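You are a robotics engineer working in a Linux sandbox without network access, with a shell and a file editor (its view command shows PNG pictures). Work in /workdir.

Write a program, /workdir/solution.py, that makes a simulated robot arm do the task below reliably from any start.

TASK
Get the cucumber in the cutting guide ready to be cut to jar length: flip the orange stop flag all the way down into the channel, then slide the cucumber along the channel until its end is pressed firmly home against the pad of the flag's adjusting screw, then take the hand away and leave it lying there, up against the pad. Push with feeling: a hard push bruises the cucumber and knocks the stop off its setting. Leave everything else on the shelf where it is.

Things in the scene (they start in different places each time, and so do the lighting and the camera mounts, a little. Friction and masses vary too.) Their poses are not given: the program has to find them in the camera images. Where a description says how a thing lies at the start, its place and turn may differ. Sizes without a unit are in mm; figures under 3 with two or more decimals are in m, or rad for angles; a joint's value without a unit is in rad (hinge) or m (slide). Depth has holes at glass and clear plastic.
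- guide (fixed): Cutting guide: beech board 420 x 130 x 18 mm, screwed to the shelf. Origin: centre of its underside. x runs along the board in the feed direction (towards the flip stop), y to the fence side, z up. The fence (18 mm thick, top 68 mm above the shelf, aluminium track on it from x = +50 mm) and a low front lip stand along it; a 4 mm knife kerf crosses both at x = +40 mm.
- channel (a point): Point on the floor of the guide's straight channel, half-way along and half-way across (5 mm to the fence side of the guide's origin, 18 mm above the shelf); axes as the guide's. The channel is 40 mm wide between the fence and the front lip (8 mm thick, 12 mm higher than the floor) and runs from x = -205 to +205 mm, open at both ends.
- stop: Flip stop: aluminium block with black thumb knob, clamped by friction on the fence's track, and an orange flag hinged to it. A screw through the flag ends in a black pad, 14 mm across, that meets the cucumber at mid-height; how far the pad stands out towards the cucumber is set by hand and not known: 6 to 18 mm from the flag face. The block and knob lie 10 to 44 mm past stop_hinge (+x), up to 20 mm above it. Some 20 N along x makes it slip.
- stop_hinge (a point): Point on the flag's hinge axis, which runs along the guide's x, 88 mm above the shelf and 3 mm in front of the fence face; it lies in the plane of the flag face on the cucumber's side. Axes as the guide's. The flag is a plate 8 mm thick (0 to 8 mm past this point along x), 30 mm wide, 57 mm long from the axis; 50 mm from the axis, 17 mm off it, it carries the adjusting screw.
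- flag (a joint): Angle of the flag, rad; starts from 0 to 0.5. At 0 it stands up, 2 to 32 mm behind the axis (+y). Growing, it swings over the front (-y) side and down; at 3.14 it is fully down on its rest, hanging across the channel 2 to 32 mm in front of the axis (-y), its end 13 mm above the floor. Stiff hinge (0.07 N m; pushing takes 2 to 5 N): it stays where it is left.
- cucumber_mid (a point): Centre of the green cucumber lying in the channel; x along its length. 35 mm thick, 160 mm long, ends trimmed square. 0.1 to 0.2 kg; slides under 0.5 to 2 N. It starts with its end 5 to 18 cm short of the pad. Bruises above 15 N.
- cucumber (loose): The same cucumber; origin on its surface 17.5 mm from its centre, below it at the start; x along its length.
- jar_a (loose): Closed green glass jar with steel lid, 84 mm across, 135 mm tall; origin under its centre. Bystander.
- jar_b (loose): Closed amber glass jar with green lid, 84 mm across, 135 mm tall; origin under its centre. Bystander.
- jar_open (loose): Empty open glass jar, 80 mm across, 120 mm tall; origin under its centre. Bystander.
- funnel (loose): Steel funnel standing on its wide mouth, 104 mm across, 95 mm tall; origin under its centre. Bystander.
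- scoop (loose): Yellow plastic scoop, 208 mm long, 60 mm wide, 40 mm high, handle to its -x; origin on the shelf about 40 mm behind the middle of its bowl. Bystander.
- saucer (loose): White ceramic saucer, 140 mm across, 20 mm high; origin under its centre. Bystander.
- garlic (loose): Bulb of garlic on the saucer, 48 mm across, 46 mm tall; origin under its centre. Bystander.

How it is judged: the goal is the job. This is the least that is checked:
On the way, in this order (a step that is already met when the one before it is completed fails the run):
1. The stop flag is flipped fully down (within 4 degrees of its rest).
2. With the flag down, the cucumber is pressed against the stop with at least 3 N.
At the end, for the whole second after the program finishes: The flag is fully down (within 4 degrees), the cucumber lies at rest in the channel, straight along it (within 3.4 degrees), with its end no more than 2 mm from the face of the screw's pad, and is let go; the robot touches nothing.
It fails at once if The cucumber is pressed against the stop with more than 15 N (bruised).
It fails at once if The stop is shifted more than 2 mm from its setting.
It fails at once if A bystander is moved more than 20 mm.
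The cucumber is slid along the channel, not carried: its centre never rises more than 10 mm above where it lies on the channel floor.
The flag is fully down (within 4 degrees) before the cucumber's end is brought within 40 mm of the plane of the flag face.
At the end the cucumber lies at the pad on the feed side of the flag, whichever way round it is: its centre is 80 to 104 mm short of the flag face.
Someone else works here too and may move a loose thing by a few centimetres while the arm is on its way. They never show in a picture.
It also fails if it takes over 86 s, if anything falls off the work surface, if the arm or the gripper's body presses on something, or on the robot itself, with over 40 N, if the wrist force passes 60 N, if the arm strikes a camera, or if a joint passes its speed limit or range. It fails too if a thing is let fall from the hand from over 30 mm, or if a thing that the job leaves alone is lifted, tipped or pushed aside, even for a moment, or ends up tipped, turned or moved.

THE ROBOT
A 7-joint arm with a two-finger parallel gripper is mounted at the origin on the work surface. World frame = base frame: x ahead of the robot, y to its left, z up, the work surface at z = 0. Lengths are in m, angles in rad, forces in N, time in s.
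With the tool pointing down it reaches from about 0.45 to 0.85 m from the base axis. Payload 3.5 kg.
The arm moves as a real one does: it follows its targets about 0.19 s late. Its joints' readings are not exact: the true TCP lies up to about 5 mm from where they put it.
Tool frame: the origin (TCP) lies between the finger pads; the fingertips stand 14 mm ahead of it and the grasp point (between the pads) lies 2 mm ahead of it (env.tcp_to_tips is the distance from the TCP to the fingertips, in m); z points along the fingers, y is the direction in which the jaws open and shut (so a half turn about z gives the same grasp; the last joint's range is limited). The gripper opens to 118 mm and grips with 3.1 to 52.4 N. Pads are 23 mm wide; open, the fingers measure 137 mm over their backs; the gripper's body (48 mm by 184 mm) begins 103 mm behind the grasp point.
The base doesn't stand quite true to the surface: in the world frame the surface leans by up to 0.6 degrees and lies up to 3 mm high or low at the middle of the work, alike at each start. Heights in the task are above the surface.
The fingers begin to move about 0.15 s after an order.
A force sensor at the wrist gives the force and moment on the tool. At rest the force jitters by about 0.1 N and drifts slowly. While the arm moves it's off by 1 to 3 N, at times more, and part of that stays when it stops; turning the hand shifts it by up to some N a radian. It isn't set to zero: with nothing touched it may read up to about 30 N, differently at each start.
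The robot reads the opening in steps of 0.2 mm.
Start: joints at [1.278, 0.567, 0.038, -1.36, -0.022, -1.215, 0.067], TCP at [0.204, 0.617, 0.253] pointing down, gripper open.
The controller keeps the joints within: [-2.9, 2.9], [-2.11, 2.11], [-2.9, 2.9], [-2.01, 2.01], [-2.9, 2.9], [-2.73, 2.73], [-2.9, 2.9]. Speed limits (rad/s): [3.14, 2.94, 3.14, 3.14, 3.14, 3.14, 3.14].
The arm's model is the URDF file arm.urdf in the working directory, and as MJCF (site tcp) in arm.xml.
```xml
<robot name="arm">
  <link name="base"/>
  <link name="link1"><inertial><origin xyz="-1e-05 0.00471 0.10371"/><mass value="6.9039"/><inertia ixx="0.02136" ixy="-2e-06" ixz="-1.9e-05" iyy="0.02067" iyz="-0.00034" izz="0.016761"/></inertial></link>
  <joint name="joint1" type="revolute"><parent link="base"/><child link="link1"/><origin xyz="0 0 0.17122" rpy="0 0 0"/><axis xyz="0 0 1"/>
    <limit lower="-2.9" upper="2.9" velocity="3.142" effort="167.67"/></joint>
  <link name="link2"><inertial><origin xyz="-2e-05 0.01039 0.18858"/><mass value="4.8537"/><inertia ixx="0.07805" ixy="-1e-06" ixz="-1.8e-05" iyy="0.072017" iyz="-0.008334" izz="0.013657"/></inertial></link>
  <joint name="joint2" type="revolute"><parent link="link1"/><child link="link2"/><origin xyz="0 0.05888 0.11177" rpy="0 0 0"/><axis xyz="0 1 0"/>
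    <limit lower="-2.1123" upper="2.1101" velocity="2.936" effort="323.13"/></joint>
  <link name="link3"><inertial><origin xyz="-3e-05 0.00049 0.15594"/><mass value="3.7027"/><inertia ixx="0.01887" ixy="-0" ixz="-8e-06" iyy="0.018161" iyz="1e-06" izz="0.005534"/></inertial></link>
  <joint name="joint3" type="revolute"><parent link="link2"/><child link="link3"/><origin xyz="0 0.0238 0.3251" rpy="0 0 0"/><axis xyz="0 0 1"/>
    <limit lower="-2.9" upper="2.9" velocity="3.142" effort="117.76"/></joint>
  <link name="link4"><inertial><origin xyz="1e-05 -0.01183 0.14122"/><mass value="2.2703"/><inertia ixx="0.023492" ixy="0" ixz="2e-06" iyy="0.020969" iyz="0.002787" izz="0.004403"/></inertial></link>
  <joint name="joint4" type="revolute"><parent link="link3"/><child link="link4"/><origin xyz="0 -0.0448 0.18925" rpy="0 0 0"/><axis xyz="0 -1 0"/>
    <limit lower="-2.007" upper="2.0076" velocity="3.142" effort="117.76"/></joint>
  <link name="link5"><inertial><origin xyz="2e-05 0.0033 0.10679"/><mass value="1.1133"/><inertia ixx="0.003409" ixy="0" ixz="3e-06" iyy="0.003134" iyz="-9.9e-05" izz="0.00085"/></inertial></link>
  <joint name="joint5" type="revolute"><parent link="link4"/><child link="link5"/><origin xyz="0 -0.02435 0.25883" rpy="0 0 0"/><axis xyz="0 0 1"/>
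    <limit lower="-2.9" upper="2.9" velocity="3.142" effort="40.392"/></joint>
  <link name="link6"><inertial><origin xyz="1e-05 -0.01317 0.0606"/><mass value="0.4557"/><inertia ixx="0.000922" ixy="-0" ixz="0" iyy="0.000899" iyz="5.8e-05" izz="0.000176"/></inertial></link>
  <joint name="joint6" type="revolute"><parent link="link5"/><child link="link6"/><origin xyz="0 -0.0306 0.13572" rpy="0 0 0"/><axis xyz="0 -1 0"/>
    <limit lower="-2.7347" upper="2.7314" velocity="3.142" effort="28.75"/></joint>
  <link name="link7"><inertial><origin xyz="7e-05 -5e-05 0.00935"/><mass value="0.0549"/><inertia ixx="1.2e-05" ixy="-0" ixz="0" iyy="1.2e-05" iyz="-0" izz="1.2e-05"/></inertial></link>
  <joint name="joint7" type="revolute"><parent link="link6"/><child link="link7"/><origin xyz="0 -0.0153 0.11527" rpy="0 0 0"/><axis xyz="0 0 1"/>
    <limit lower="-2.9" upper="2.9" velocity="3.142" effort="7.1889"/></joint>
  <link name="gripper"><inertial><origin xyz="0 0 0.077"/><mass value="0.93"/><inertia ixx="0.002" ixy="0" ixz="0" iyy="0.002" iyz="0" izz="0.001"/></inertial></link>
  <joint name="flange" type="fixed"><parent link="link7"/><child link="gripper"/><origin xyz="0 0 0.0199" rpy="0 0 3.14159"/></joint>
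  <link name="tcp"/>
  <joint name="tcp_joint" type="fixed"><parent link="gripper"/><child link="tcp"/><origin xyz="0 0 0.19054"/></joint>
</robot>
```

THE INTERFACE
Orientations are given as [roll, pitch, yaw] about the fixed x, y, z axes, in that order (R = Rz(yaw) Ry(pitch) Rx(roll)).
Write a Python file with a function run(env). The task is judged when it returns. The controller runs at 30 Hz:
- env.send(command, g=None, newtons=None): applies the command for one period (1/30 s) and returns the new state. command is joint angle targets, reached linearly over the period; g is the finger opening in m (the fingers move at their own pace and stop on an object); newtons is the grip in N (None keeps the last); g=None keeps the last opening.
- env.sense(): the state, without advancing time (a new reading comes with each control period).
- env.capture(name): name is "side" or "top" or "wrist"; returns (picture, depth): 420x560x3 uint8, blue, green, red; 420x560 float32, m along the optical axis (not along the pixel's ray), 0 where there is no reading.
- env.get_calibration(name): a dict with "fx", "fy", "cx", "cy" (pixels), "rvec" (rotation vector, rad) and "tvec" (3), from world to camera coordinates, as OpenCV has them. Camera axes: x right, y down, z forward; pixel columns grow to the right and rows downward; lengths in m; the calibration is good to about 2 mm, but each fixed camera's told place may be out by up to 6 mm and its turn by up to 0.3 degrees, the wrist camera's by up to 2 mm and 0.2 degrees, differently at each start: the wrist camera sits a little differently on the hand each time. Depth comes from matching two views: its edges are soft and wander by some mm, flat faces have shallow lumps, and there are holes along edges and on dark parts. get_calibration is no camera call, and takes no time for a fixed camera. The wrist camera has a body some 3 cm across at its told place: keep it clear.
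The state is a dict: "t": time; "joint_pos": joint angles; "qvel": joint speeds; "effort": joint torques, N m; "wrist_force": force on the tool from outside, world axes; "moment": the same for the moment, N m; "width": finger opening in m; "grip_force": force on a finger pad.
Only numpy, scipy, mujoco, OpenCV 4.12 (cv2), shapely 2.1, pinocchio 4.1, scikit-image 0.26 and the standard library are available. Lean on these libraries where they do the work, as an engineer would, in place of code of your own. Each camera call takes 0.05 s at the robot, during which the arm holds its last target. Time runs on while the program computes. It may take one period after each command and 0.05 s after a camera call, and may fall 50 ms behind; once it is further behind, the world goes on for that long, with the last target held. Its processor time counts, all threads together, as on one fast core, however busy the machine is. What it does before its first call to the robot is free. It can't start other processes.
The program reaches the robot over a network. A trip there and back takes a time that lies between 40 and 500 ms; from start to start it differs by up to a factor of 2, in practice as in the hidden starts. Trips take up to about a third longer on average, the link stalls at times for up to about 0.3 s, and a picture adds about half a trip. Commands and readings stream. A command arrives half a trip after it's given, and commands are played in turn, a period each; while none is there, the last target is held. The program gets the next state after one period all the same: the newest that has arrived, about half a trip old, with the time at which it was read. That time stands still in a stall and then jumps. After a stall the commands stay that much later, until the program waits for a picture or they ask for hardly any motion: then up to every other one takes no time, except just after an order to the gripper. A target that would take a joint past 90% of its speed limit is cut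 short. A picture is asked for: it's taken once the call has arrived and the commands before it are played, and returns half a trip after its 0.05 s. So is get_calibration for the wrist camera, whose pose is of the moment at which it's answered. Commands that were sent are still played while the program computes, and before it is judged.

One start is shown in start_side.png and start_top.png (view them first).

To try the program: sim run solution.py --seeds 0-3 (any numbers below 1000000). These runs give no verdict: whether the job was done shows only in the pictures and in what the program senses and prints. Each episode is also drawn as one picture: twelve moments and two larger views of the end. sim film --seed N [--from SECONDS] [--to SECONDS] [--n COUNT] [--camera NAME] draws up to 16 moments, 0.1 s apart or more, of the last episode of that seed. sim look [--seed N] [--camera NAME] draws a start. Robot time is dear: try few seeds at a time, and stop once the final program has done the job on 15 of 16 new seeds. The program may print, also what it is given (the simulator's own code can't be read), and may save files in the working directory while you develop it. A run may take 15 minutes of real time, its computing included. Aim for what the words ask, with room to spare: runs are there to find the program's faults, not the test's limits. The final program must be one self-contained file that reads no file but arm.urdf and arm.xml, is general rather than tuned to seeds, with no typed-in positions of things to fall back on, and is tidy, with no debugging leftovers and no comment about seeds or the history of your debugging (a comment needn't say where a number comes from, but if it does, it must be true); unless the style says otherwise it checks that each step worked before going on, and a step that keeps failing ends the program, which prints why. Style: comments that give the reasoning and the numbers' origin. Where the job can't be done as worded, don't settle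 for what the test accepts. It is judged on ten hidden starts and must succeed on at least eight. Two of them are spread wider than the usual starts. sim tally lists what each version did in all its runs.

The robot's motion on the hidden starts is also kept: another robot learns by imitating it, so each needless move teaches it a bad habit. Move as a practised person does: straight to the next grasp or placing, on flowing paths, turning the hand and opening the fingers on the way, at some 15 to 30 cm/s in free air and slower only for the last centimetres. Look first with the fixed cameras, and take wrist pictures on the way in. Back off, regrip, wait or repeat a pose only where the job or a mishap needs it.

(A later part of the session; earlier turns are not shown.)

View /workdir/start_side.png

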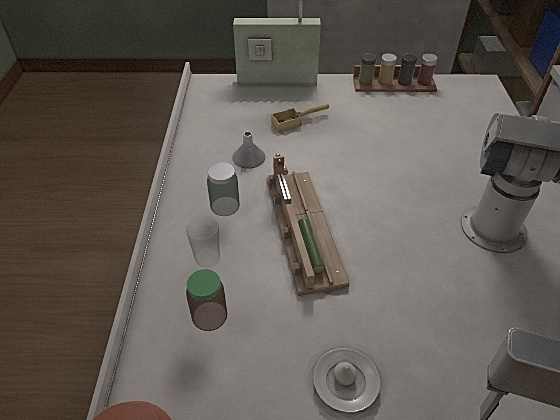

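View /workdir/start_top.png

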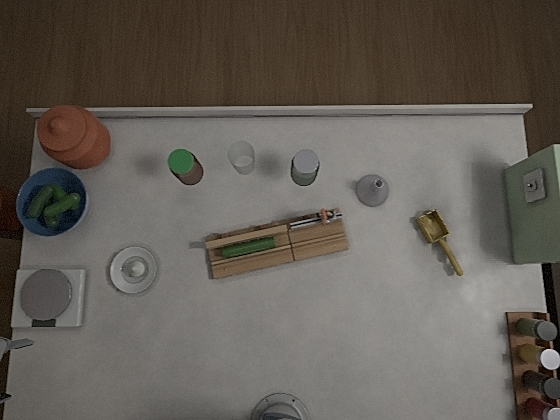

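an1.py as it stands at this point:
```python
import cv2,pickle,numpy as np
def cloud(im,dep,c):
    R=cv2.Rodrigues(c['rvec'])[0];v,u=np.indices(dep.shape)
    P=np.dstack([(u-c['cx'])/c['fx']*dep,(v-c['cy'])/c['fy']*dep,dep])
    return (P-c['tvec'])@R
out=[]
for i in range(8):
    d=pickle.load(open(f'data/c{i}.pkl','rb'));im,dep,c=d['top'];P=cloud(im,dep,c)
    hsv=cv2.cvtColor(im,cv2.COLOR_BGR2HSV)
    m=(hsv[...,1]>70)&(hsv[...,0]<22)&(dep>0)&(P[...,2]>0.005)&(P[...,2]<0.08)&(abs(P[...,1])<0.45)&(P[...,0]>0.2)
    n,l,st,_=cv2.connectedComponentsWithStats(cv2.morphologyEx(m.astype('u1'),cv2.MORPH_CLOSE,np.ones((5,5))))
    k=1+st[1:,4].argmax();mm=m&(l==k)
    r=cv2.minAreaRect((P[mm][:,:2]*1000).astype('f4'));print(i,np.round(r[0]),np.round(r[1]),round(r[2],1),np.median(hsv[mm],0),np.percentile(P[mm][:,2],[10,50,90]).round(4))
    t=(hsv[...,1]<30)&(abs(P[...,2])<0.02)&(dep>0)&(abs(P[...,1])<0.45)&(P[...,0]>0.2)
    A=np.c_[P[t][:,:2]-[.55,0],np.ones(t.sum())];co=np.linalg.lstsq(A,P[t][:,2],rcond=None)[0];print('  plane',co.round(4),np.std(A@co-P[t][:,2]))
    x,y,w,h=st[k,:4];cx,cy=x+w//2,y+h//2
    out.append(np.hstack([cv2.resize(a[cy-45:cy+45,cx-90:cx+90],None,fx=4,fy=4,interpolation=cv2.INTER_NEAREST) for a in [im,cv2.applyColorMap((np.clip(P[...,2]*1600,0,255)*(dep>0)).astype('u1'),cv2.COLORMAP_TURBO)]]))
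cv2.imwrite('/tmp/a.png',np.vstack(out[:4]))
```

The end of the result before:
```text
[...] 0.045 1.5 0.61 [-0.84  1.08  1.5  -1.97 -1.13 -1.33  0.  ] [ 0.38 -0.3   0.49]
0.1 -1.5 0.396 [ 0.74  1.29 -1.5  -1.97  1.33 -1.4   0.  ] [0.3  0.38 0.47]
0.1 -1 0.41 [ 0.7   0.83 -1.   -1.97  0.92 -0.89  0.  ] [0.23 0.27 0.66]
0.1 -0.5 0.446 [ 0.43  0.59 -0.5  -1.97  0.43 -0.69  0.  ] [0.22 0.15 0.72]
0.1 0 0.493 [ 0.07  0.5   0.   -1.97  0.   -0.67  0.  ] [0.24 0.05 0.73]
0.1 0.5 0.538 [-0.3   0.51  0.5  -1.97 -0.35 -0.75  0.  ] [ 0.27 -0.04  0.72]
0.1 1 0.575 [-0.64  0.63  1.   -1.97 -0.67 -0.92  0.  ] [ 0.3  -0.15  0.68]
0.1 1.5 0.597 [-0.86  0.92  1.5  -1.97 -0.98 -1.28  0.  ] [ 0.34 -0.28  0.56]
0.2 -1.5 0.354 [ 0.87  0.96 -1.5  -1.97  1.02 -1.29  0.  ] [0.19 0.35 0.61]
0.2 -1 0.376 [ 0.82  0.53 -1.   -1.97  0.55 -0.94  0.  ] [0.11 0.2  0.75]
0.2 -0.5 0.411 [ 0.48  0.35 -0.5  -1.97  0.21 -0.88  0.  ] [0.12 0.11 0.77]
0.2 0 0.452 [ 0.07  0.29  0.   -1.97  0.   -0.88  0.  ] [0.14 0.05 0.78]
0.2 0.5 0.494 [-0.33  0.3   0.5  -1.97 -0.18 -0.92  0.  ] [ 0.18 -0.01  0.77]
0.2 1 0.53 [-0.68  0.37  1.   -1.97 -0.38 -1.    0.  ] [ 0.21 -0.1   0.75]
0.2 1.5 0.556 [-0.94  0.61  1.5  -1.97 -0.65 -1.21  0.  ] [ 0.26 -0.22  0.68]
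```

```bash
cd /workdir; cat > an2.py <<'E'
import cv2,pickle,numpy as np
D=[pickle.load(open(f'data/c{i}.pkl','rb'))['top'][2] for i in range(8)]
c=dict(D[0]);c['rvec']=np.mean([d['rvec'] for d in D],0);c['tvec']=np.mean([d['tvec'] for d in D],0)
R=cv2.Rodrigues(c['rvec'])[0];C=-R.T@c['tvec']
T=[]
for i in range(2,38):
    im=cv2.imread(f'pics/look_{i}.png');hsv=cv2.cvtColor(im,cv2.COLOR_BGR2HSV)
    m=(hsv[...,1]>60)&(hsv[...,0]<22);m[:135]=0;m[:,:130]=0;m[:,450:]=0
    n,l,st,_=cv2.connectedComponentsWithStats(cv2.morphologyEx(m.astype('u1'),cv2.MORPH_CLOSE,np.ones((3,3))))
    k=1+st[1:,4].argmax();v,u=np.nonzero(m&(l==k))
    r=np.c_[(u-c['cx'])/c['fx'],(v-c['cy'])/c['fy'],np.ones(len(u))]@R;P=C+r*((0.025-C[2])/r[:,2:])
    r=cv2.minAreaRect((P[:,:2]*1000).astype('f4'));print(i+7,np.round(r[0]),np.round(r[1]),round((r[2]+45)%90-45,1))
    T.append(cv2.putText(im[110:330,130:430].copy(),str(i+7),(5,210),0,.6,(0,0,255)))
cv2.imwrite('/tmp/a.png',np.vstack([np.hstack(T[i*6:i*6+6]) for i in range(6)]))
E
python an2.py
```

View /tmp/a.png

```text
9 [ 454. -112.] [129. 415.] 9.8
10 [540. -66.] [413. 133.] -11.2
11 [449.  33.] [416. 131.] -12.3
12 [490. 147.] [423. 131.] -9.4
13 [609. 156.] [418. 128.] -6.0
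14 [555.  35.] [133. 417.] 9.5
15 [614. 112.] [409. 140.] -12.0
16 [ 446. -130.] [415. 128.] -2.8
17 [ 422. -110.] [407. 125.] -4.9
18 [459.  -3.] [415. 130.] -13.0
19 [470.  -3.] [417. 129.] -12.3
20 [597. -35.] [137. 411.] 2.5
21 [556. -17.] [419. 135.] -10.6
22 [ 469. -137.] [134. 421.] 5.5
23 [571.   3.] [413. 134.] -12.4
24 [420. -71.] [417. 130.] -0.7
25 [ 438. -163.] [408. 127.] -1.8
26 [552.  -2.] [125. 410.] 5.1
27 [591.  66.] [418. 132.] -5.9
28 [568. 136.] [418. 130.] -13.4
29 [485.  62.] [421. 134.] -4.7
30 [549. -35.] [132. 417.] 4.5
31 [602.  14.] [145. 414.] 0.3
32 [588. -20.] [419. 131.] -3.5
33 [555. -20.] [428. 134.] -8.0
34 [462. 174.] [130. 415.] 3.4
35 [550. -85.] [132. 414.] 16.4
36 [452.  61.] [415. 131.] -2.8
37 [592.  25.] [137. 424.] 7.1
38 [ 550. -163.] [141. 421.] 3.6
39 [535. -29.] [409. 132.] -5.2
40 [508. -63.] [417. 128.] -11.6
41 [608. -34.] [143. 423.] 10.2
42 [454.  57.] [134. 422.] 4.6
43 [ 576. -132.] [136. 423.] 9.3
44 [ 510. -101.] [132. 414.] 15.4
```

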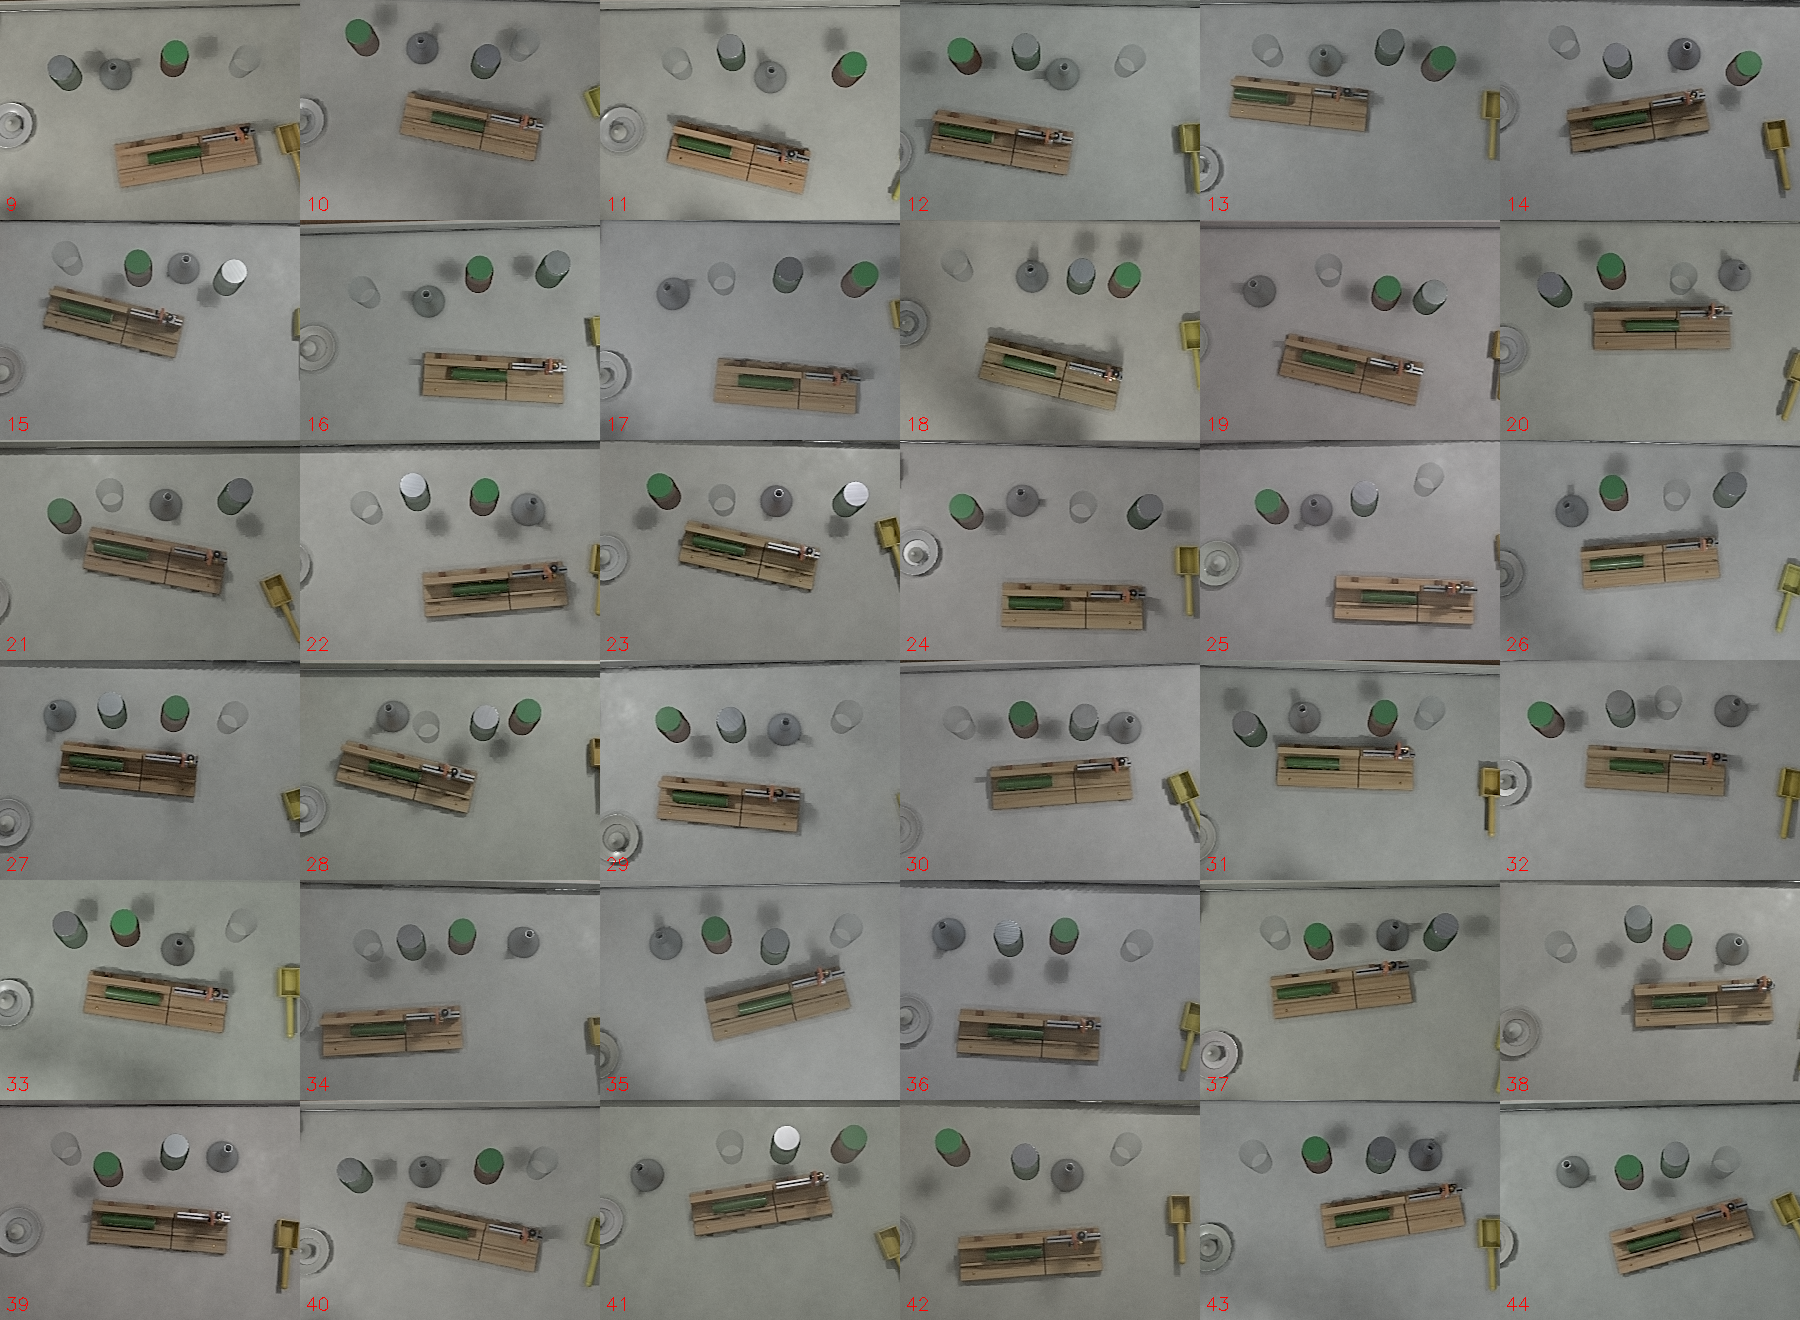

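```bash
cd /workdir; rm pics/*; cat > ex1.py <<'E'
import numpy as np, pickle, cv2, mujoco
from scipy.spatial.transform import Rotation as Rot
m=mujoco.MjModel.from_xml_path('arm.xml');d=mujoco.MjData(m)
def fk(q):
    d.qpos[:]=q;mujoco.mj_kinematics(m,d);return d.site_xpos[0].copy(),d.site_xmat[0].reshape(3,3).copy()
def ik(p,R,q,q3):
    q=np.array(q);q[2]=q3;J=np.zeros((6,7));F=[0,1,3,4,5,6]
    for i in range(60):
        a,B=fk(q);e=np.r_[p-a,Rot.from_matrix(R@B.T).as_rotvec()]
        if np.abs(e).max()<1e-6:break
        mujoco.mj_comPos(m,d);mujoco.mj_jacSite(m,d,J[:3],J[3:],0)
        s=np.linalg.solve(J[:,F],e);q[F]+=s*min(1,.3/np.abs(s).max())
    return q
def cloud(im,dep,c):
    R=cv2.Rodrigues(c['rvec'])[0];v,u=np.indices(dep.shape)
    P=np.dstack([(u-c['cx'])/c['fx']*dep,(v-c['cy'])/c['fy']*dep,dep])
    return (P-c['tvec'])@R
def run(env):
    L={}
    s=env.sense();q=s['joint_pos'].copy();tag=f"{s['wrist_force'][0]:.3f}"
    def cap(k,n):
        im,dep=env.capture(n);st=env.sense();L[k]=(im,dep,env.get_calibration(n),st);return L[k][:3]
    im,dep,c=cap('top','top');P=cloud(im,dep,c);hsv=cv2.cvtColor(im,cv2.COLOR_BGR2HSV)
    mk=(hsv[...,1]>70)&(hsv[...,0]<22)&(dep>0)&(P[...,2]>0.005)&(P[...,2]<0.08)&(abs(P[...,1])<0.45)&(P[...,0]>0.2)
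    n,l,st,_=cv2.connectedComponentsWithStats(cv2.morphologyEx(mk.astype('u1'),cv2.MORPH_CLOSE,np.ones((5,5))))
    mm=mk&(l==1+st[1:,4].argmax());r=cv2.minAreaRect((P[mm][:,:2]*1000).astype('f4'))
    yaw=np.radians((r[2]+45)%90-45)-np.pi/2;o=np.r_[np.array(r[0])/1000,0];G=Rot.from_euler('z',yaw).as_matrix()
    Q=(P[dep>0]-o)@G;k=(abs(Q[:,0])<.22)&(abs(Q[:,1]-.03)<.04)&(Q[:,2]>.12);xh=np.median(Q[k,0]);print(o,yaw,xh)
    L['g']=(o,yaw,xh)
    Rt=G@np.diag([-1,1,-1.])
    def go(pg,T,g=None,R=Rt):
        nonlocal q
        for q3 in np.arange(0,-1.6,-.1):
            q1=ik(o+G@pg,R,q,q3)
            if q1[3]>-1.95:break
        N=int(T*30)
        for i in range(N):
            u=(i+1)/N;env.send(q+(q1-q)*(3*u*u-2*u**3),g)
        q=q1
        for i in range(12):env.send(q)
    go([xh+.004,.07,.21],3.5);cap('open','wrist')
    go([xh+.004,.07,.21],1.2,0.);cap('w1','wrist');cap('s1','side')
    go([xh-.02,-.01,.21],1.2,0.);cap('w2','wrist')
    go([-.1,0,.16],1.8,0.);cap('w3','wrist');cap('s3','side')
    go([-.1,0,.16],2,0.,Rot.from_euler('z',-1.57).as_matrix()@Rt);cap('s4','side')
    pickle.dump(L,open(f'data/e_{tag}.pkl','wb'))
E
sim run ex1.py --seeds 0-2; ls data pics
```

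```text
seed 0: ran (15.42 s)
  peaks (forces smoothed over 0.04 s; joint_speed as a share of its limit): {'wrist_N': 0.64, 'joint_speed': 0.37}
  printed:
    [ 0.42668347 -0.01171002  0.        ] -1.8172295414203978 0.1482178950342903
seed 1: ran (14.78 s)
  peaks (forces smoothed over 0.04 s; joint_speed as a share of its limit): {'wrist_N': 0.52, 'joint_speed': 0.37}
  printed:
    [0.53674298 0.00517883 0.        ] -1.348678472001605 0.13462954302254682
seed 2: ran (15.52 s)
  peaks (forces smoothed over 0.04 s; joint_speed as a share of its limit): {'wrist_N': 0.68, 'joint_speed': 0.37}
  printed:
    [ 0.4785538  -0.10677795  0.        ] -1.7726659347937204 0.1439825874285197
seed 0 drawn, picture: /workdir/pics/film_11_0.png
seed 1 drawn, picture: /workdir/pics/film_11_1.png
seed 2 drawn, picture: /workdir/pics/film_11_2.png
3 run
data:
c0.pkl
c1.pkl
c2.pkl
c3.pkl
c4.pkl
c5.pkl
c6.pkl
c7.pkl
e_-0.322.pkl
e_1.250.pkl
e_4.313.pkl

pics:
film_11_0.png
film_11_1.png
film_11_2.png
```

```bash
cd /workdir; python -c "
import cv2,pickle,numpy as np
D=[pickle.load(open(f'data/e_{i}.pkl','rb')) for i in ['4.313','1.250','-0.322']]
cv2.imwrite('/tmp/a.png',np.vstack([np.hstack([d[k][0] for k in ['w1','w2','w3']]) for d in D]))
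d=D[1]
def dv(x):return cv2.applyColorMap(np.clip((x-0.08)*750,0,255).astype('u1'),cv2.COLORMAP_TURBO)
def z(k):
  return cv2.resize(d[k][0][70:280,160:440],None,fx=2,fy=2,interpolation=cv2.INTER_CUBIC)
cv2.imwrite('/tmp/b.png',np.vstack([np.hstack([dv(d[k][1]) for k in ['w1','w2','w3']]),np.hstack([z(k) for k in ['s1','s3','s4']]),np.hstack([d['open'][0],dv(d['open'][1]),dv(D[0]['w1'][1])])]))
"
```

View /tmp/a.png

View /tmp/b.png

View /workdir/pics/film_11_0.png

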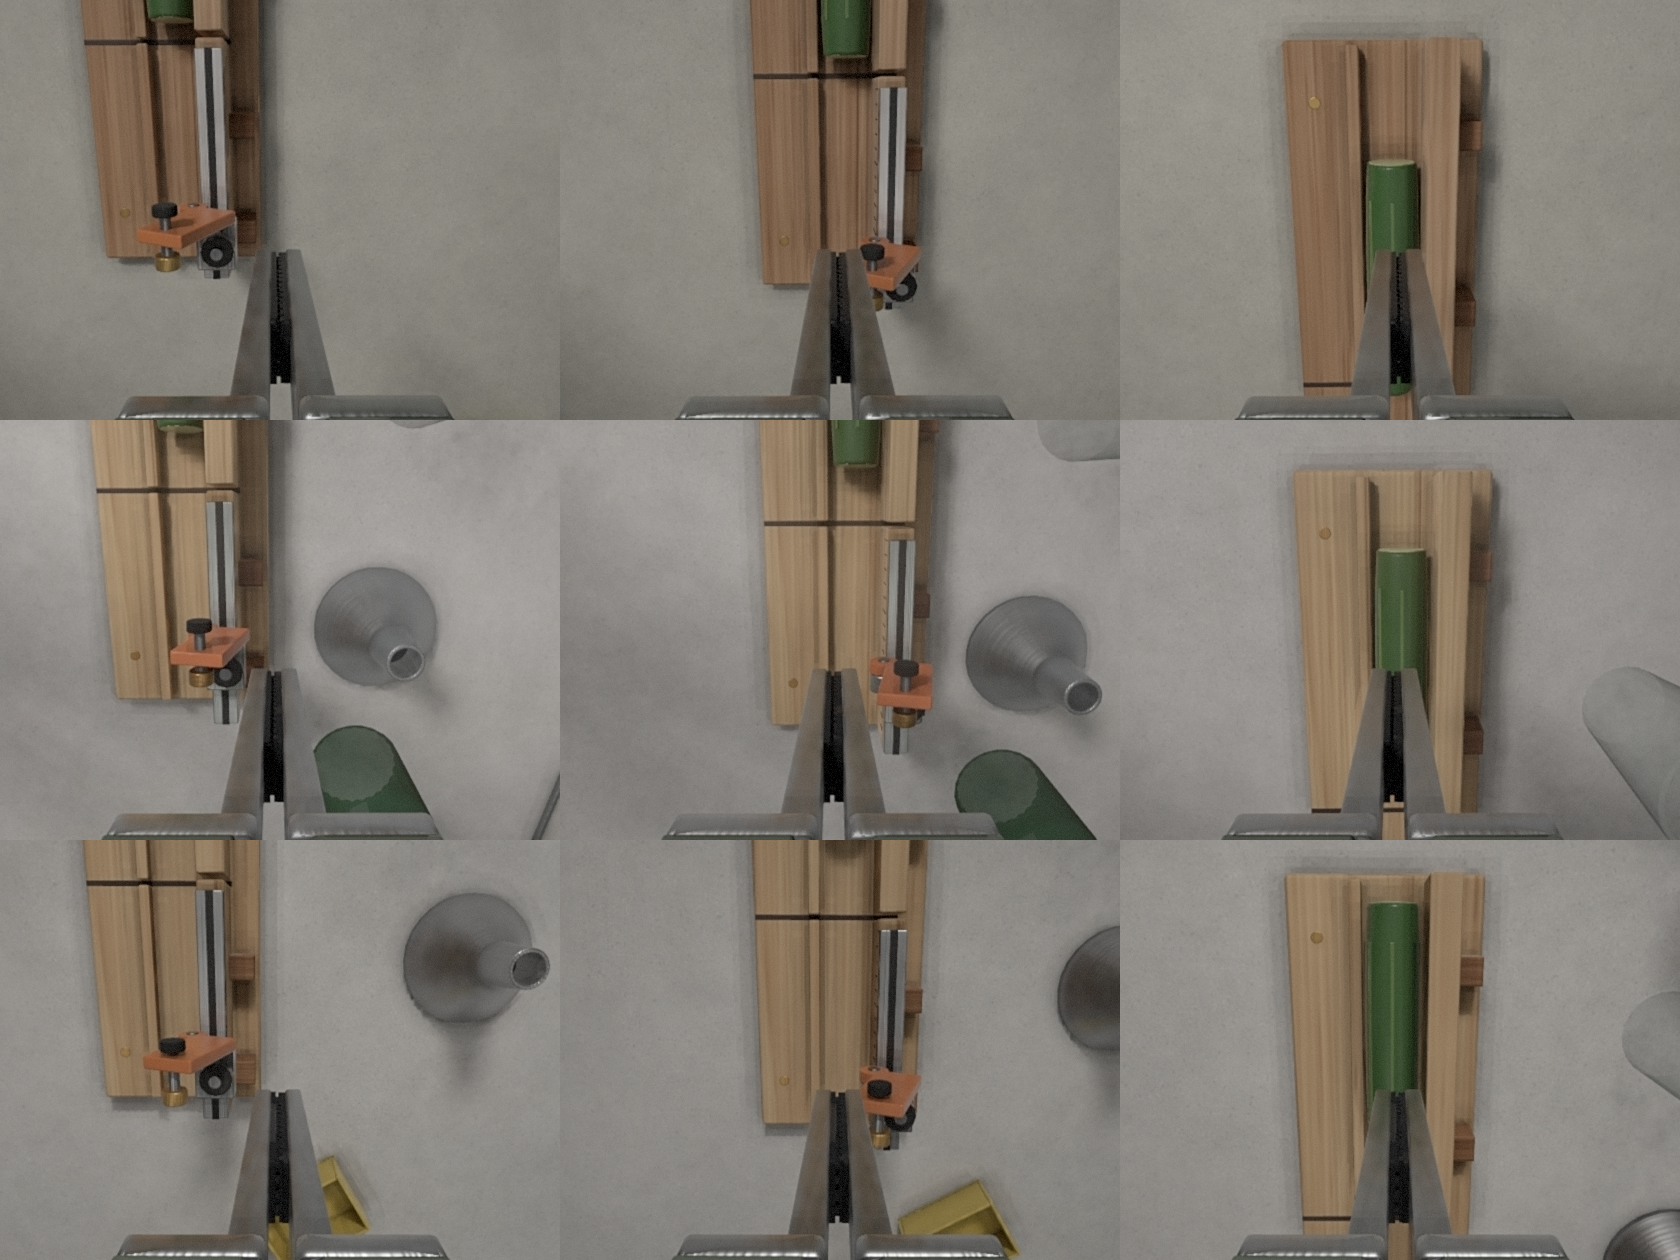

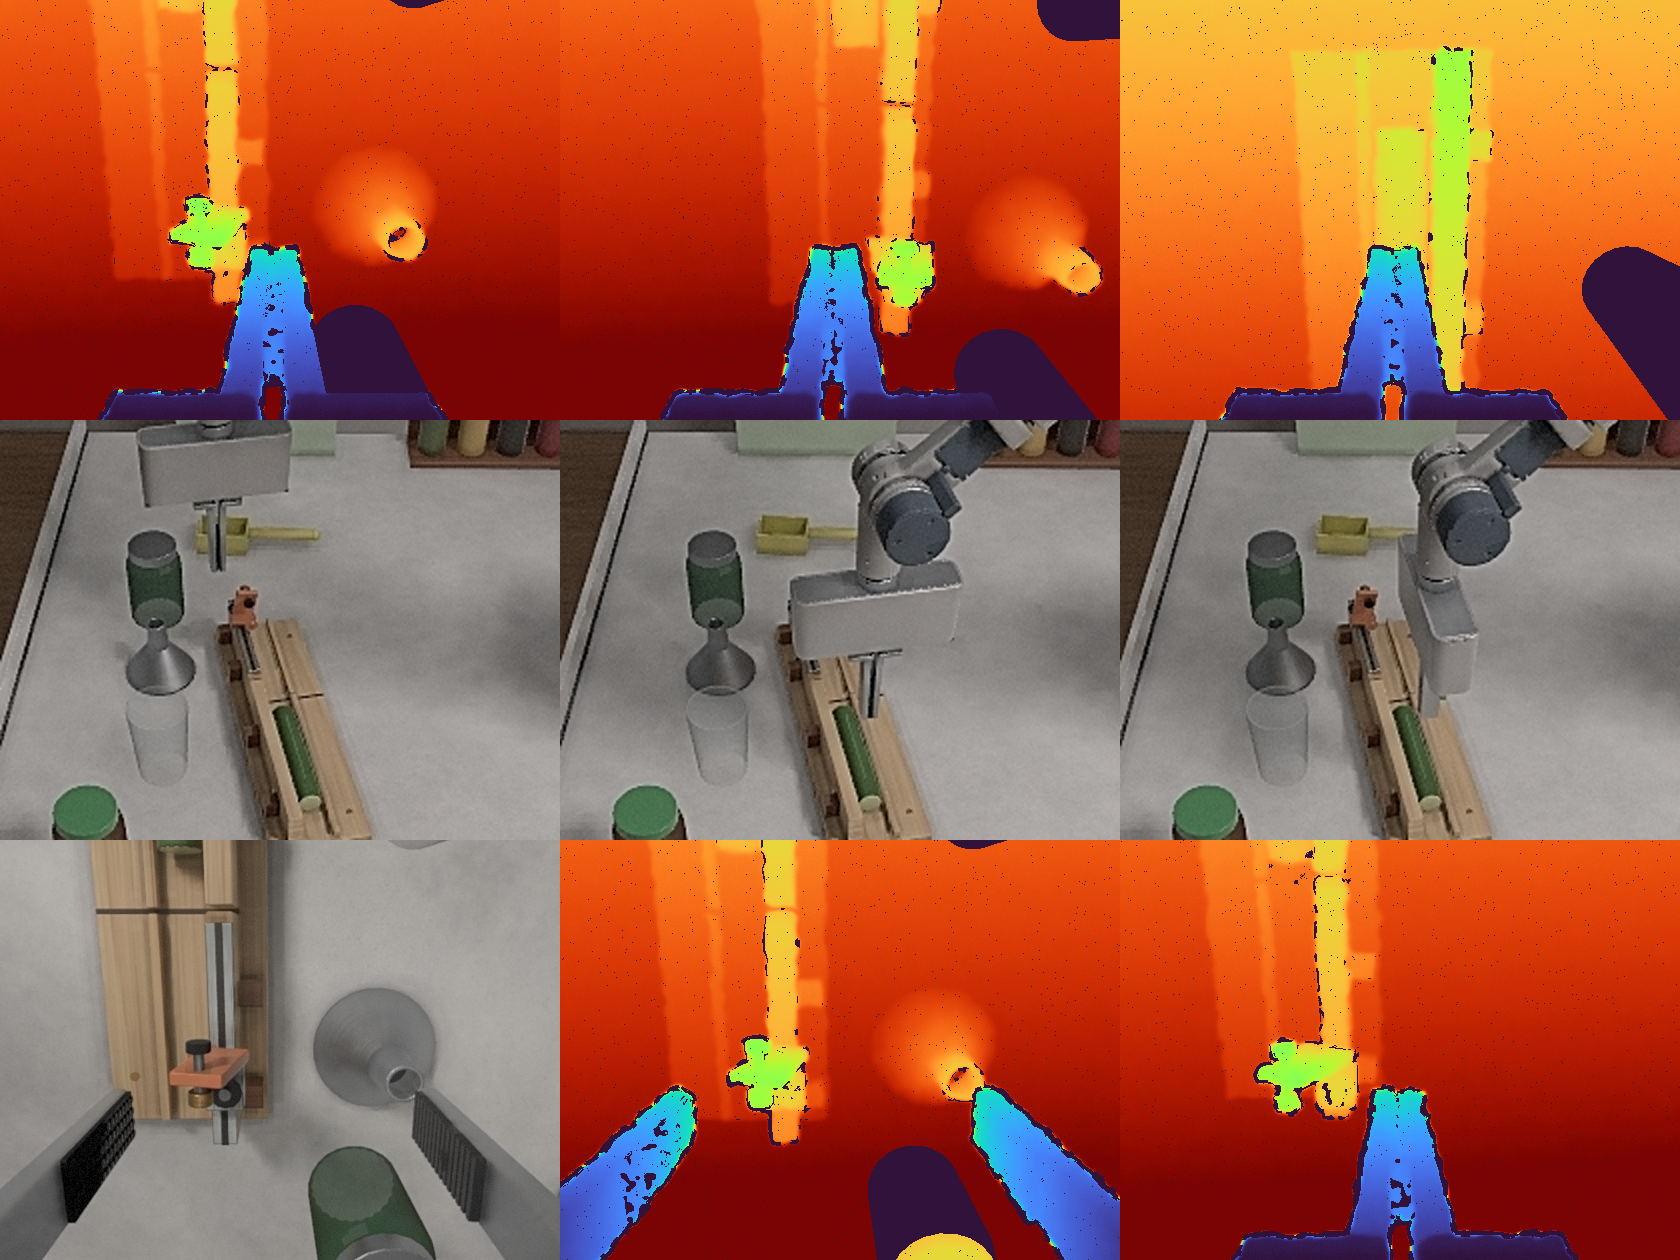

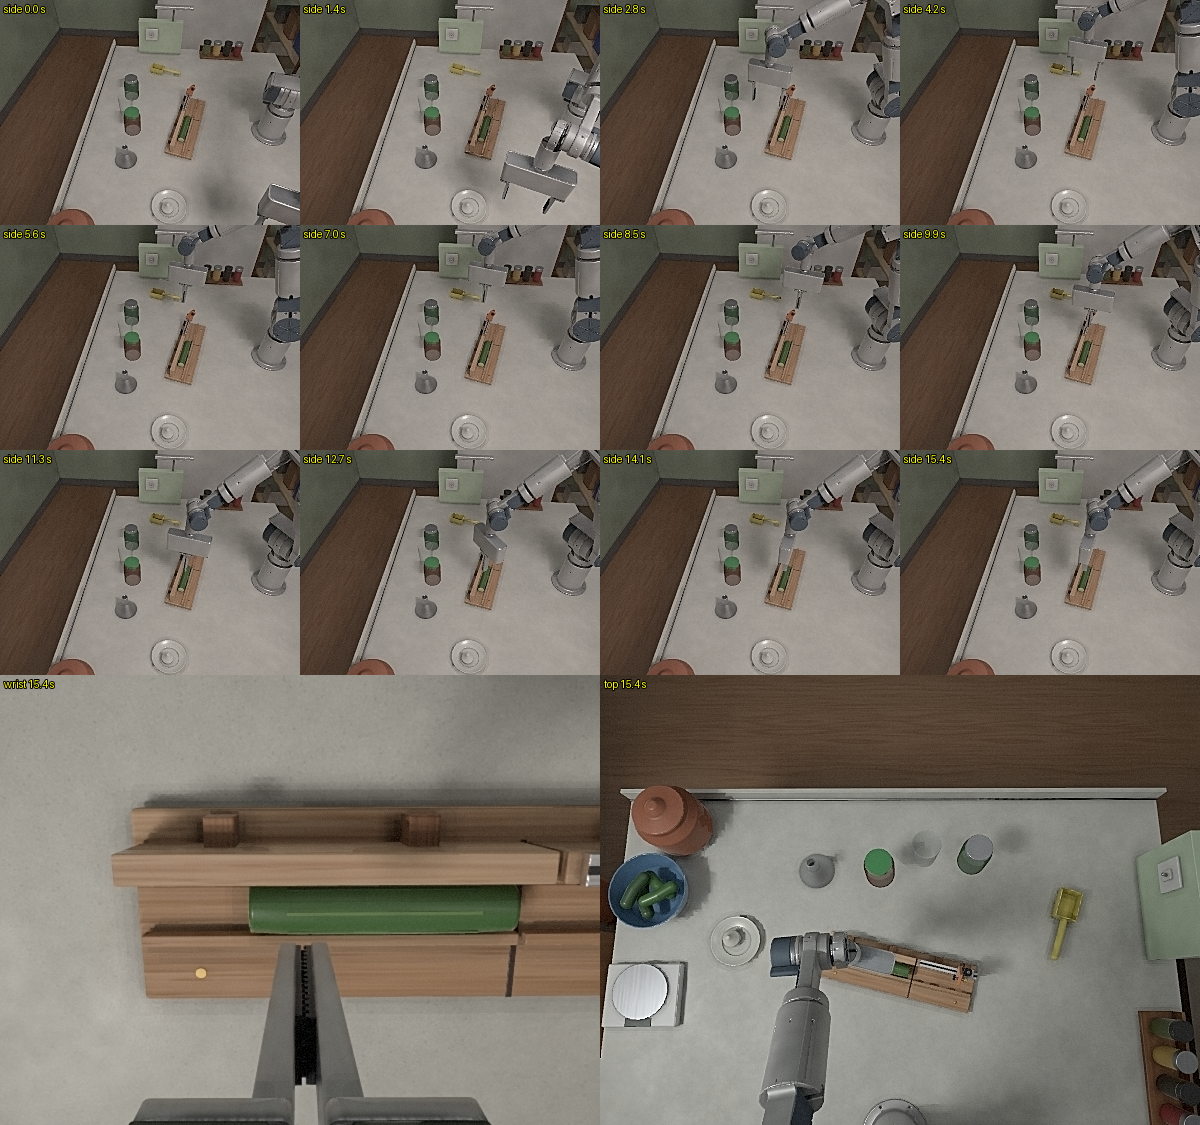

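```bash
cd /workdir; cat > an3.py <<'E'
from ex1 import *
import sys
try:
    import matplotlib; print('mpl')
except Exception as e: print(e)
D=[pickle.load(open(f'data/e_{i}.pkl','rb')) for i in ['4.313','1.250','-0.322']]
for L in D:
    im,dep,c,st=L['w1'];p,R=fk(st['joint_pos']);T=(cloud(im,dep,c)-p)@R*1000
    Rc=cv2.Rodrigues(c['rvec'])[0];print('cam',R.T@(-Rc.T@c['tvec']-p)*1000,st['width'])
    k=(dep>0)&(dep<.205)
    for z in range(-90,20,10):
        s=k&(abs(T[...,2]-z)<2.5)&(abs(T[...,0])<30)
        if s.sum()>10:print(z,s.sum(),np.percentile(T[s][:,1],[1,99]).round(1),np.percentile(T[s][:,0],[10,50,90]).round(1))
    o,yaw,xh=L['g'];G=Rot.from_euler('z',yaw).as_matrix()
    for key in ['w1','w2','w3']:
        im,dep,c,st=L[key];Q=(cloud(im,dep,c)-o)@G*1000
        ok=dep>0;t=ok&(abs(Q[...,2])<8)&(abs(Q[...,1])>75)
        A=np.c_[Q[t][:,:2],np.ones(t.sum())];co=np.linalg.lstsq(A,Q[t][:,2],rcond=None)[0];print(key,'plane',co.round(4),np.std(A@co-Q[t][:,2]).round(2))
        h=Q[...,2]-Q[...,:2]@co[:2]-co[2]
        s=ok&(Q[...,0]>60)&(Q[...,0]<110) if key!='w3' else ok&(Q[...,0]>-200)&(Q[...,0]<-170)
        print('  ',[ (y,round(np.median(h[s&(abs(Q[...,1]-y)<1)]),1)) for y in range(-72,74,4) if (s&(abs(Q[...,1]-y)<1)).any()].__repr__().replace('np.float64',''))
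cv2.imwrite('/tmp/a.png',np.hstack([cv2.resize(L['w1'][0][170:420,110:350],None,fx=3,fy=3,interpolation=cv2.INTER_CUBIC) for L in D[:2]]))
E
python an3.py
```

View /tmp/a.png

```text
No module named 'matplotlib'
cam [  73.41094792   -1.04531861 -170.28451752] 0.000424
-90 440 [-32.2  33.7] [12.2 14.9 16.1]
-80 926 [-24.6  17.9] [ 8.8 10.7 11.3]
-70 794 [-28.5  13.8] [ 6.5 10.8 11.4]
-60 654 [-22.8  14. ] [ 2.7 10.7 11.3]
-50 1098 [-10.3  11.5] [-5.8  7.7 10.8]
-40 501 [-11.5  15.7] [ 6.1 10.4 11.2]
-30 373 [-9.4 10.8] [ 9.  10.6 11.2]
-20 297 [-9.9 11.5] [ 8.9 10.2 10.8]
-10 241 [-9.1 13.1] [ 9.  10.  10.7]
0 216 [-8.8  8.8] [ 9.1 10.4 11.1]
10 76 [-9.8 11.6] [ 6.3  9.3 10.3]
w1 plane [-0.0055 -0.016   1.2537] 0.9
   [(-72, (15.4)), (-68, (17.7)), (-64, (17.9)), (-60, (17.7)), (-56, (17.8)), (-52, (17.9)), (-48, (18.1)), (-44, (17.9)), (-40, (17.8)), (-36, (18.8)), (-32, (23.5)), (-28, (29.4)), (-24, (28.4)), (-20, (17.5)), (-16, (17.5)), (-12, (17.5)), (-8, (17.8)), (-4, (17.7)), (0, (17.7)), (4, (18.3)), (8, (25.5)), (12, (40.3)), (16, (60.7)), (20, (74.2)), (24, (75.9)), (28, (76.1)), (32, (75.8)), (36, (45.4)), (40, (19.1)), (44, (18.7)), (48, (19.2)), (52, (18.9)), (56, (13.4)), (60, (0.3)), (64, (0.0)), (68, (0.2)), (72, (0.1))]
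w2 plane [-0.0038 -0.0167  0.327 ] 0.87
   [(-72, (14.0)), (-68, (17.6)), (-64, (17.6)), (-60, (17.8)), (-56, (17.7)), (-52, (18.0)), (-48, (18.0)), (-44, (17.9)), (-40, (17.9)), (-36, (18.5)), (-32, (24.1)), (-28, (30.0)), (-24, (28.5)), (-20, (19.6)), (-16, (18.4)), (-12, (17.9)), (-8, (17.9)), (-4, (18.3)), (0, (18.7)), (4, (18.7)), (8, (18.9)), (12, (19.0)), (16, (36.3)), (20, (75.6)), (24, (76.1)), (28, (76.2)), (32, (75.7)), (36, (65.9)), (40, (48.8)), (44, (40.3)), (48, (20.9)), (52, (18.4)), (56, (12.4)), (60, (3.1)), (64, (0.4)), (68, (0.2)), (72, (0.1))]
w3 plane [-9.0000e-04 -1.4300e-02  1.2105e+00] 0.81
   [(-72, (16.9)), (-68, (17.8)), (-64, (18.1)), (-60, (18.0)), (-56, (18.0)), (-52, (17.9)), (-48, (17.6)), (-44, (17.6)), (-40, (17.8)), (-36, (17.9)), (-32, (24.6)), (-28, (30.0)), (-24, (21.9)), (-20, (18.0)), (-16, (17.9)), (-12, (17.7)), (-8, (17.7)), (-4, (17.9)), (0, (18.0)), (4, (18.0)), (8, (17.9)), (12, (17.9)), (16, (52.1)), (20, (67.7)), (24, (67.8)), (28, (67.9)), (32, (67.4)), (36, (53.7)), (40, (28.9)), (44, (18.1)), (48, (17.7)), (52, (17.9)), (56, (12.9)), (60, (1.5)), (64, (0.2)), (68, (0.2)), (72, (0.2))]
cam [  73.39746316   -1.03560931 -170.25259076] 0.000424
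-90 369 [-34.5  32. ] [12.  15.4 16.7]
-80 936 [-28.7   9.6] [10.3 11.3 11.8]
-70 900 [-29.5   9.3] [ 7.6 11.4 12. ]
-60 627 [-25.2   9. ] [ 3.1 11.4 12. ]
-50 1161 [-14.4   8.2] [-5.   7.7 11.3]
-40 453 [-12.3   9.1] [ 8.5 10.8 11.5]
-30 403 [-12.8   8.4] [ 9.7 10.8 11.4]
-20 277 [-13.6   8.9] [ 9.7 10.8 11.3]
-10 274 [-14.9   9.2] [ 8.5 10.9 11.7]
0 202 [-13.8  10.1] [ 9.3 10.9 11.4]
10 84 [-15.6   9.8] [ 3.6 10.3 11. ]
w1 plane [-0.0085 -0.0098  1.3182] 1.19
   [(-72, (3.1)), (-68, (9.9)), (-64, (15.9)), (-60, (18.0)), (-56, (17.8)), (-52, (17.9)), (-48, (18.1)), (-44, (18.0)), (-40, (18.0)), (-36, (17.8)), (-32, (17.9)), (-28, (19.9)), (-24, (26.6)), (-20, (29.7)), (-16, (21.8)), (-12, (18.1)), (-8, (18.0)), (-4, (18.1)), (0, (18.1)), (4, (17.9)), (8, (18.1)), (12, (18.6)), (16, (28.3)), (20, (45.6)), (24, (66.0)), (28, (75.5)), (32, (76.1)), (36, (75.7)), (40, (75.0)), (44, (19.5)), (48, (18.2)), (52, (18.1)), (56, (18.2)), (60, (18.0)), (64, (2.3)), (68, (0.1)), (72, (0.0))]
w2 plane [-0.0087 -0.0096  1.0937] 1.1
   [(-72, (0.7)), (-68, (7.5)), (-64, (16.6)), (-60, (17.8)), (-56, (17.5)), (-52, (17.5)), (-48, (17.5)), (-44, (17.8)), (-40, (300.7)), (-36, (305.2)), (-32, (305.1)), (-28, (305.6)), (-24, (304.9)), (-20, (273.7)), (-16, (273.5)), (-12, (231.0)), (-8, (266.5)), (-4, (272.0)), (0, (284.6)), (4, (305.6)), (8, (305.9)), (12, (305.8)), (16, (305.9)), (20, (17.9)), (24, (54.6)), (28, (75.8)), (32, (76.2)), (36, (76.0)), (40, (73.2)), (44, (58.2)), (48, (43.9)), (52, (27.3)), (56, (18.7)), (60, (16.6)), (64, (8.6)), (68, (1.0)), (72, (0.1))]
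w3 plane [-0.0056 -0.0106  0.9684] 0.78
   [(-72, (1.4)), (-68, (11.2)), (-64, (17.8)), (-60, (18.1)), (-56, (18.1)), (-52, (18.0)), (-48, (17.9)), (-44, (17.7)), (-40, (17.7)), (-36, (17.8)), (-32, (18.1)), (-28, (19.0)), (-24, (28.5)), (-20, (29.2)), (-16, (18.5)), (-12, (18.0)), (-8, (17.8)), (-4, (17.9)), (0, (18.0)), (4, (18.2)), (8, (17.9)), (12, (17.7)), (16, (17.8)), (20, (18.3)), (24, (66.7)), (28, (67.8)), (32, (67.9)), (36, (67.8)), (40, (61.5)), (44, (41.0)), (48, (25.9)), (52, (18.1)), (56, (18.0)), (60, (16.0)), (64, (5.6)), (68, (0.3)), (72, (0.3))]
cam [  73.39785933   -1.04800695 -170.26759893] 0.000424
-90 515 [-32.4  32.6] [12.4 14.9 16.3]
-80 899 [-29.1  27.6] [ 8.3 10.3 10.9]
-70 779 [-12.3  24.3] [ 5.7 10.2 10.8]
-60 647 [-26.8  11.9] [ 3.  10.1 10.8]
-50 1012 [-11.   12.2] [-3.3  7.9 10.5]
-40 541 [-12.9  11.5] [ 7.8 10.  10.6]
-30 371 [-12.9  12.5] [ 6.8 10.3 11. ]
-20 324 [-12.2  12.7] [ 8.6  9.9 10.8]
-10 266 [-10.   10.6] [ 9.  10.1 10.7]
0 184 [-10.5  11. ] [ 8.9 10.4 10.8]
10 80 [-12.2  11.7] [ 5.5  9.9 10.6]
w1 plane [-0.0085 -0.0108 -0.6897] 1.49
   [(-72, (14.5)), (-68, (17.4)), (-64, (17.9)), (-60, (17.9)), (-56, (17.9)), (-52, (17.9)), (-48, (17.8)), (-44, (17.7)), (-40, (17.8)), (-36, (18.3)), (-32, (23.2)), (-28, (29.2)), (-24, (28.0)), (-20, (17.9)), (-16, (17.7)), (-12, (17.8)), (-8, (17.9)), (-4, (18.0)), (0, (18.2)), (4, (18.0)), (8, (23.1)), (12, (39.4)), (16, (61.0)), (20, (74.6)), (24, (76.1)), (28, (76.1)), (32, (75.7)), (36, (49.6)), (40, (19.2)), (44, (22.1)), (48, (20.1)), (52, (19.0)), (56, (11.4)), (60, (0.2)), (64, (-0.3)), (68, (-0.1)), (72, (-0.2))]
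w2 plane [-0.0076 -0.0103 -0.9869] 1.36
   [(-72, (14.3)), (-68, (17.9)), (-64, (18.2)), (-60, (18.1)), (-56, (18.0)), (-52, (17.9)), (-48, (18.0)), (-44, (18.1)), (-40, (18.2)), (-36, (306.6)), (-32, (306.9)), (-28, (306.5)), (-24, (306.3)), (-20, (306.9)), (-16, (306.8)), (-12, (17.7)), (-8, (18.0)), (-4, (305.7)), (0, (306.8)), (4, (307.1)), (8, (307.1)), (12, (307.0)), (16, (56.0)), (20, (75.5)), (24, (76.0)), (28, (76.3)), (32, (75.7)), (36, (67.9)), (40, (48.7)), (44, (39.9)), (48, (19.9)), (52, (18.3)), (56, (14.0)), (60, (6.0)), (64, (0.4)), (68, (0.1)), (72, (-0.2))]
w3 plane [-0.0026 -0.0106 -0.9746] 1.1
   [(-72, (13.3)), (-68, (18.1)), (-64, (18.1)), (-60, (18.1)), (-56, (18.0)), (-52, (18.2)), (-48, (17.9)), (-44, (18.0)), (-40, (18.0)), (-36, (18.3)), (-32, (21.5)), (-28, (29.7)), (-24, (28.9)), (-20, (24.0)), (-16, (44.1)), (-12, (48.5)), (-8, (50.4)), (-4, (51.0)), (0, (50.8)), (4, (49.4)), (8, (47.2)), (12, (37.2)), (16, (26.0)), (20, (68.1)), (24, (68.4)), (28, (68.2)), (32, (68.1)), (36, (59.1)), (40, (36.0)), (44, (21.4)), (48, (18.0)), (52, (18.1)), (56, (15.8)), (60, (4.1)), (64, (0.2)), (68, (0.2)), (72, (-0.1))]
```

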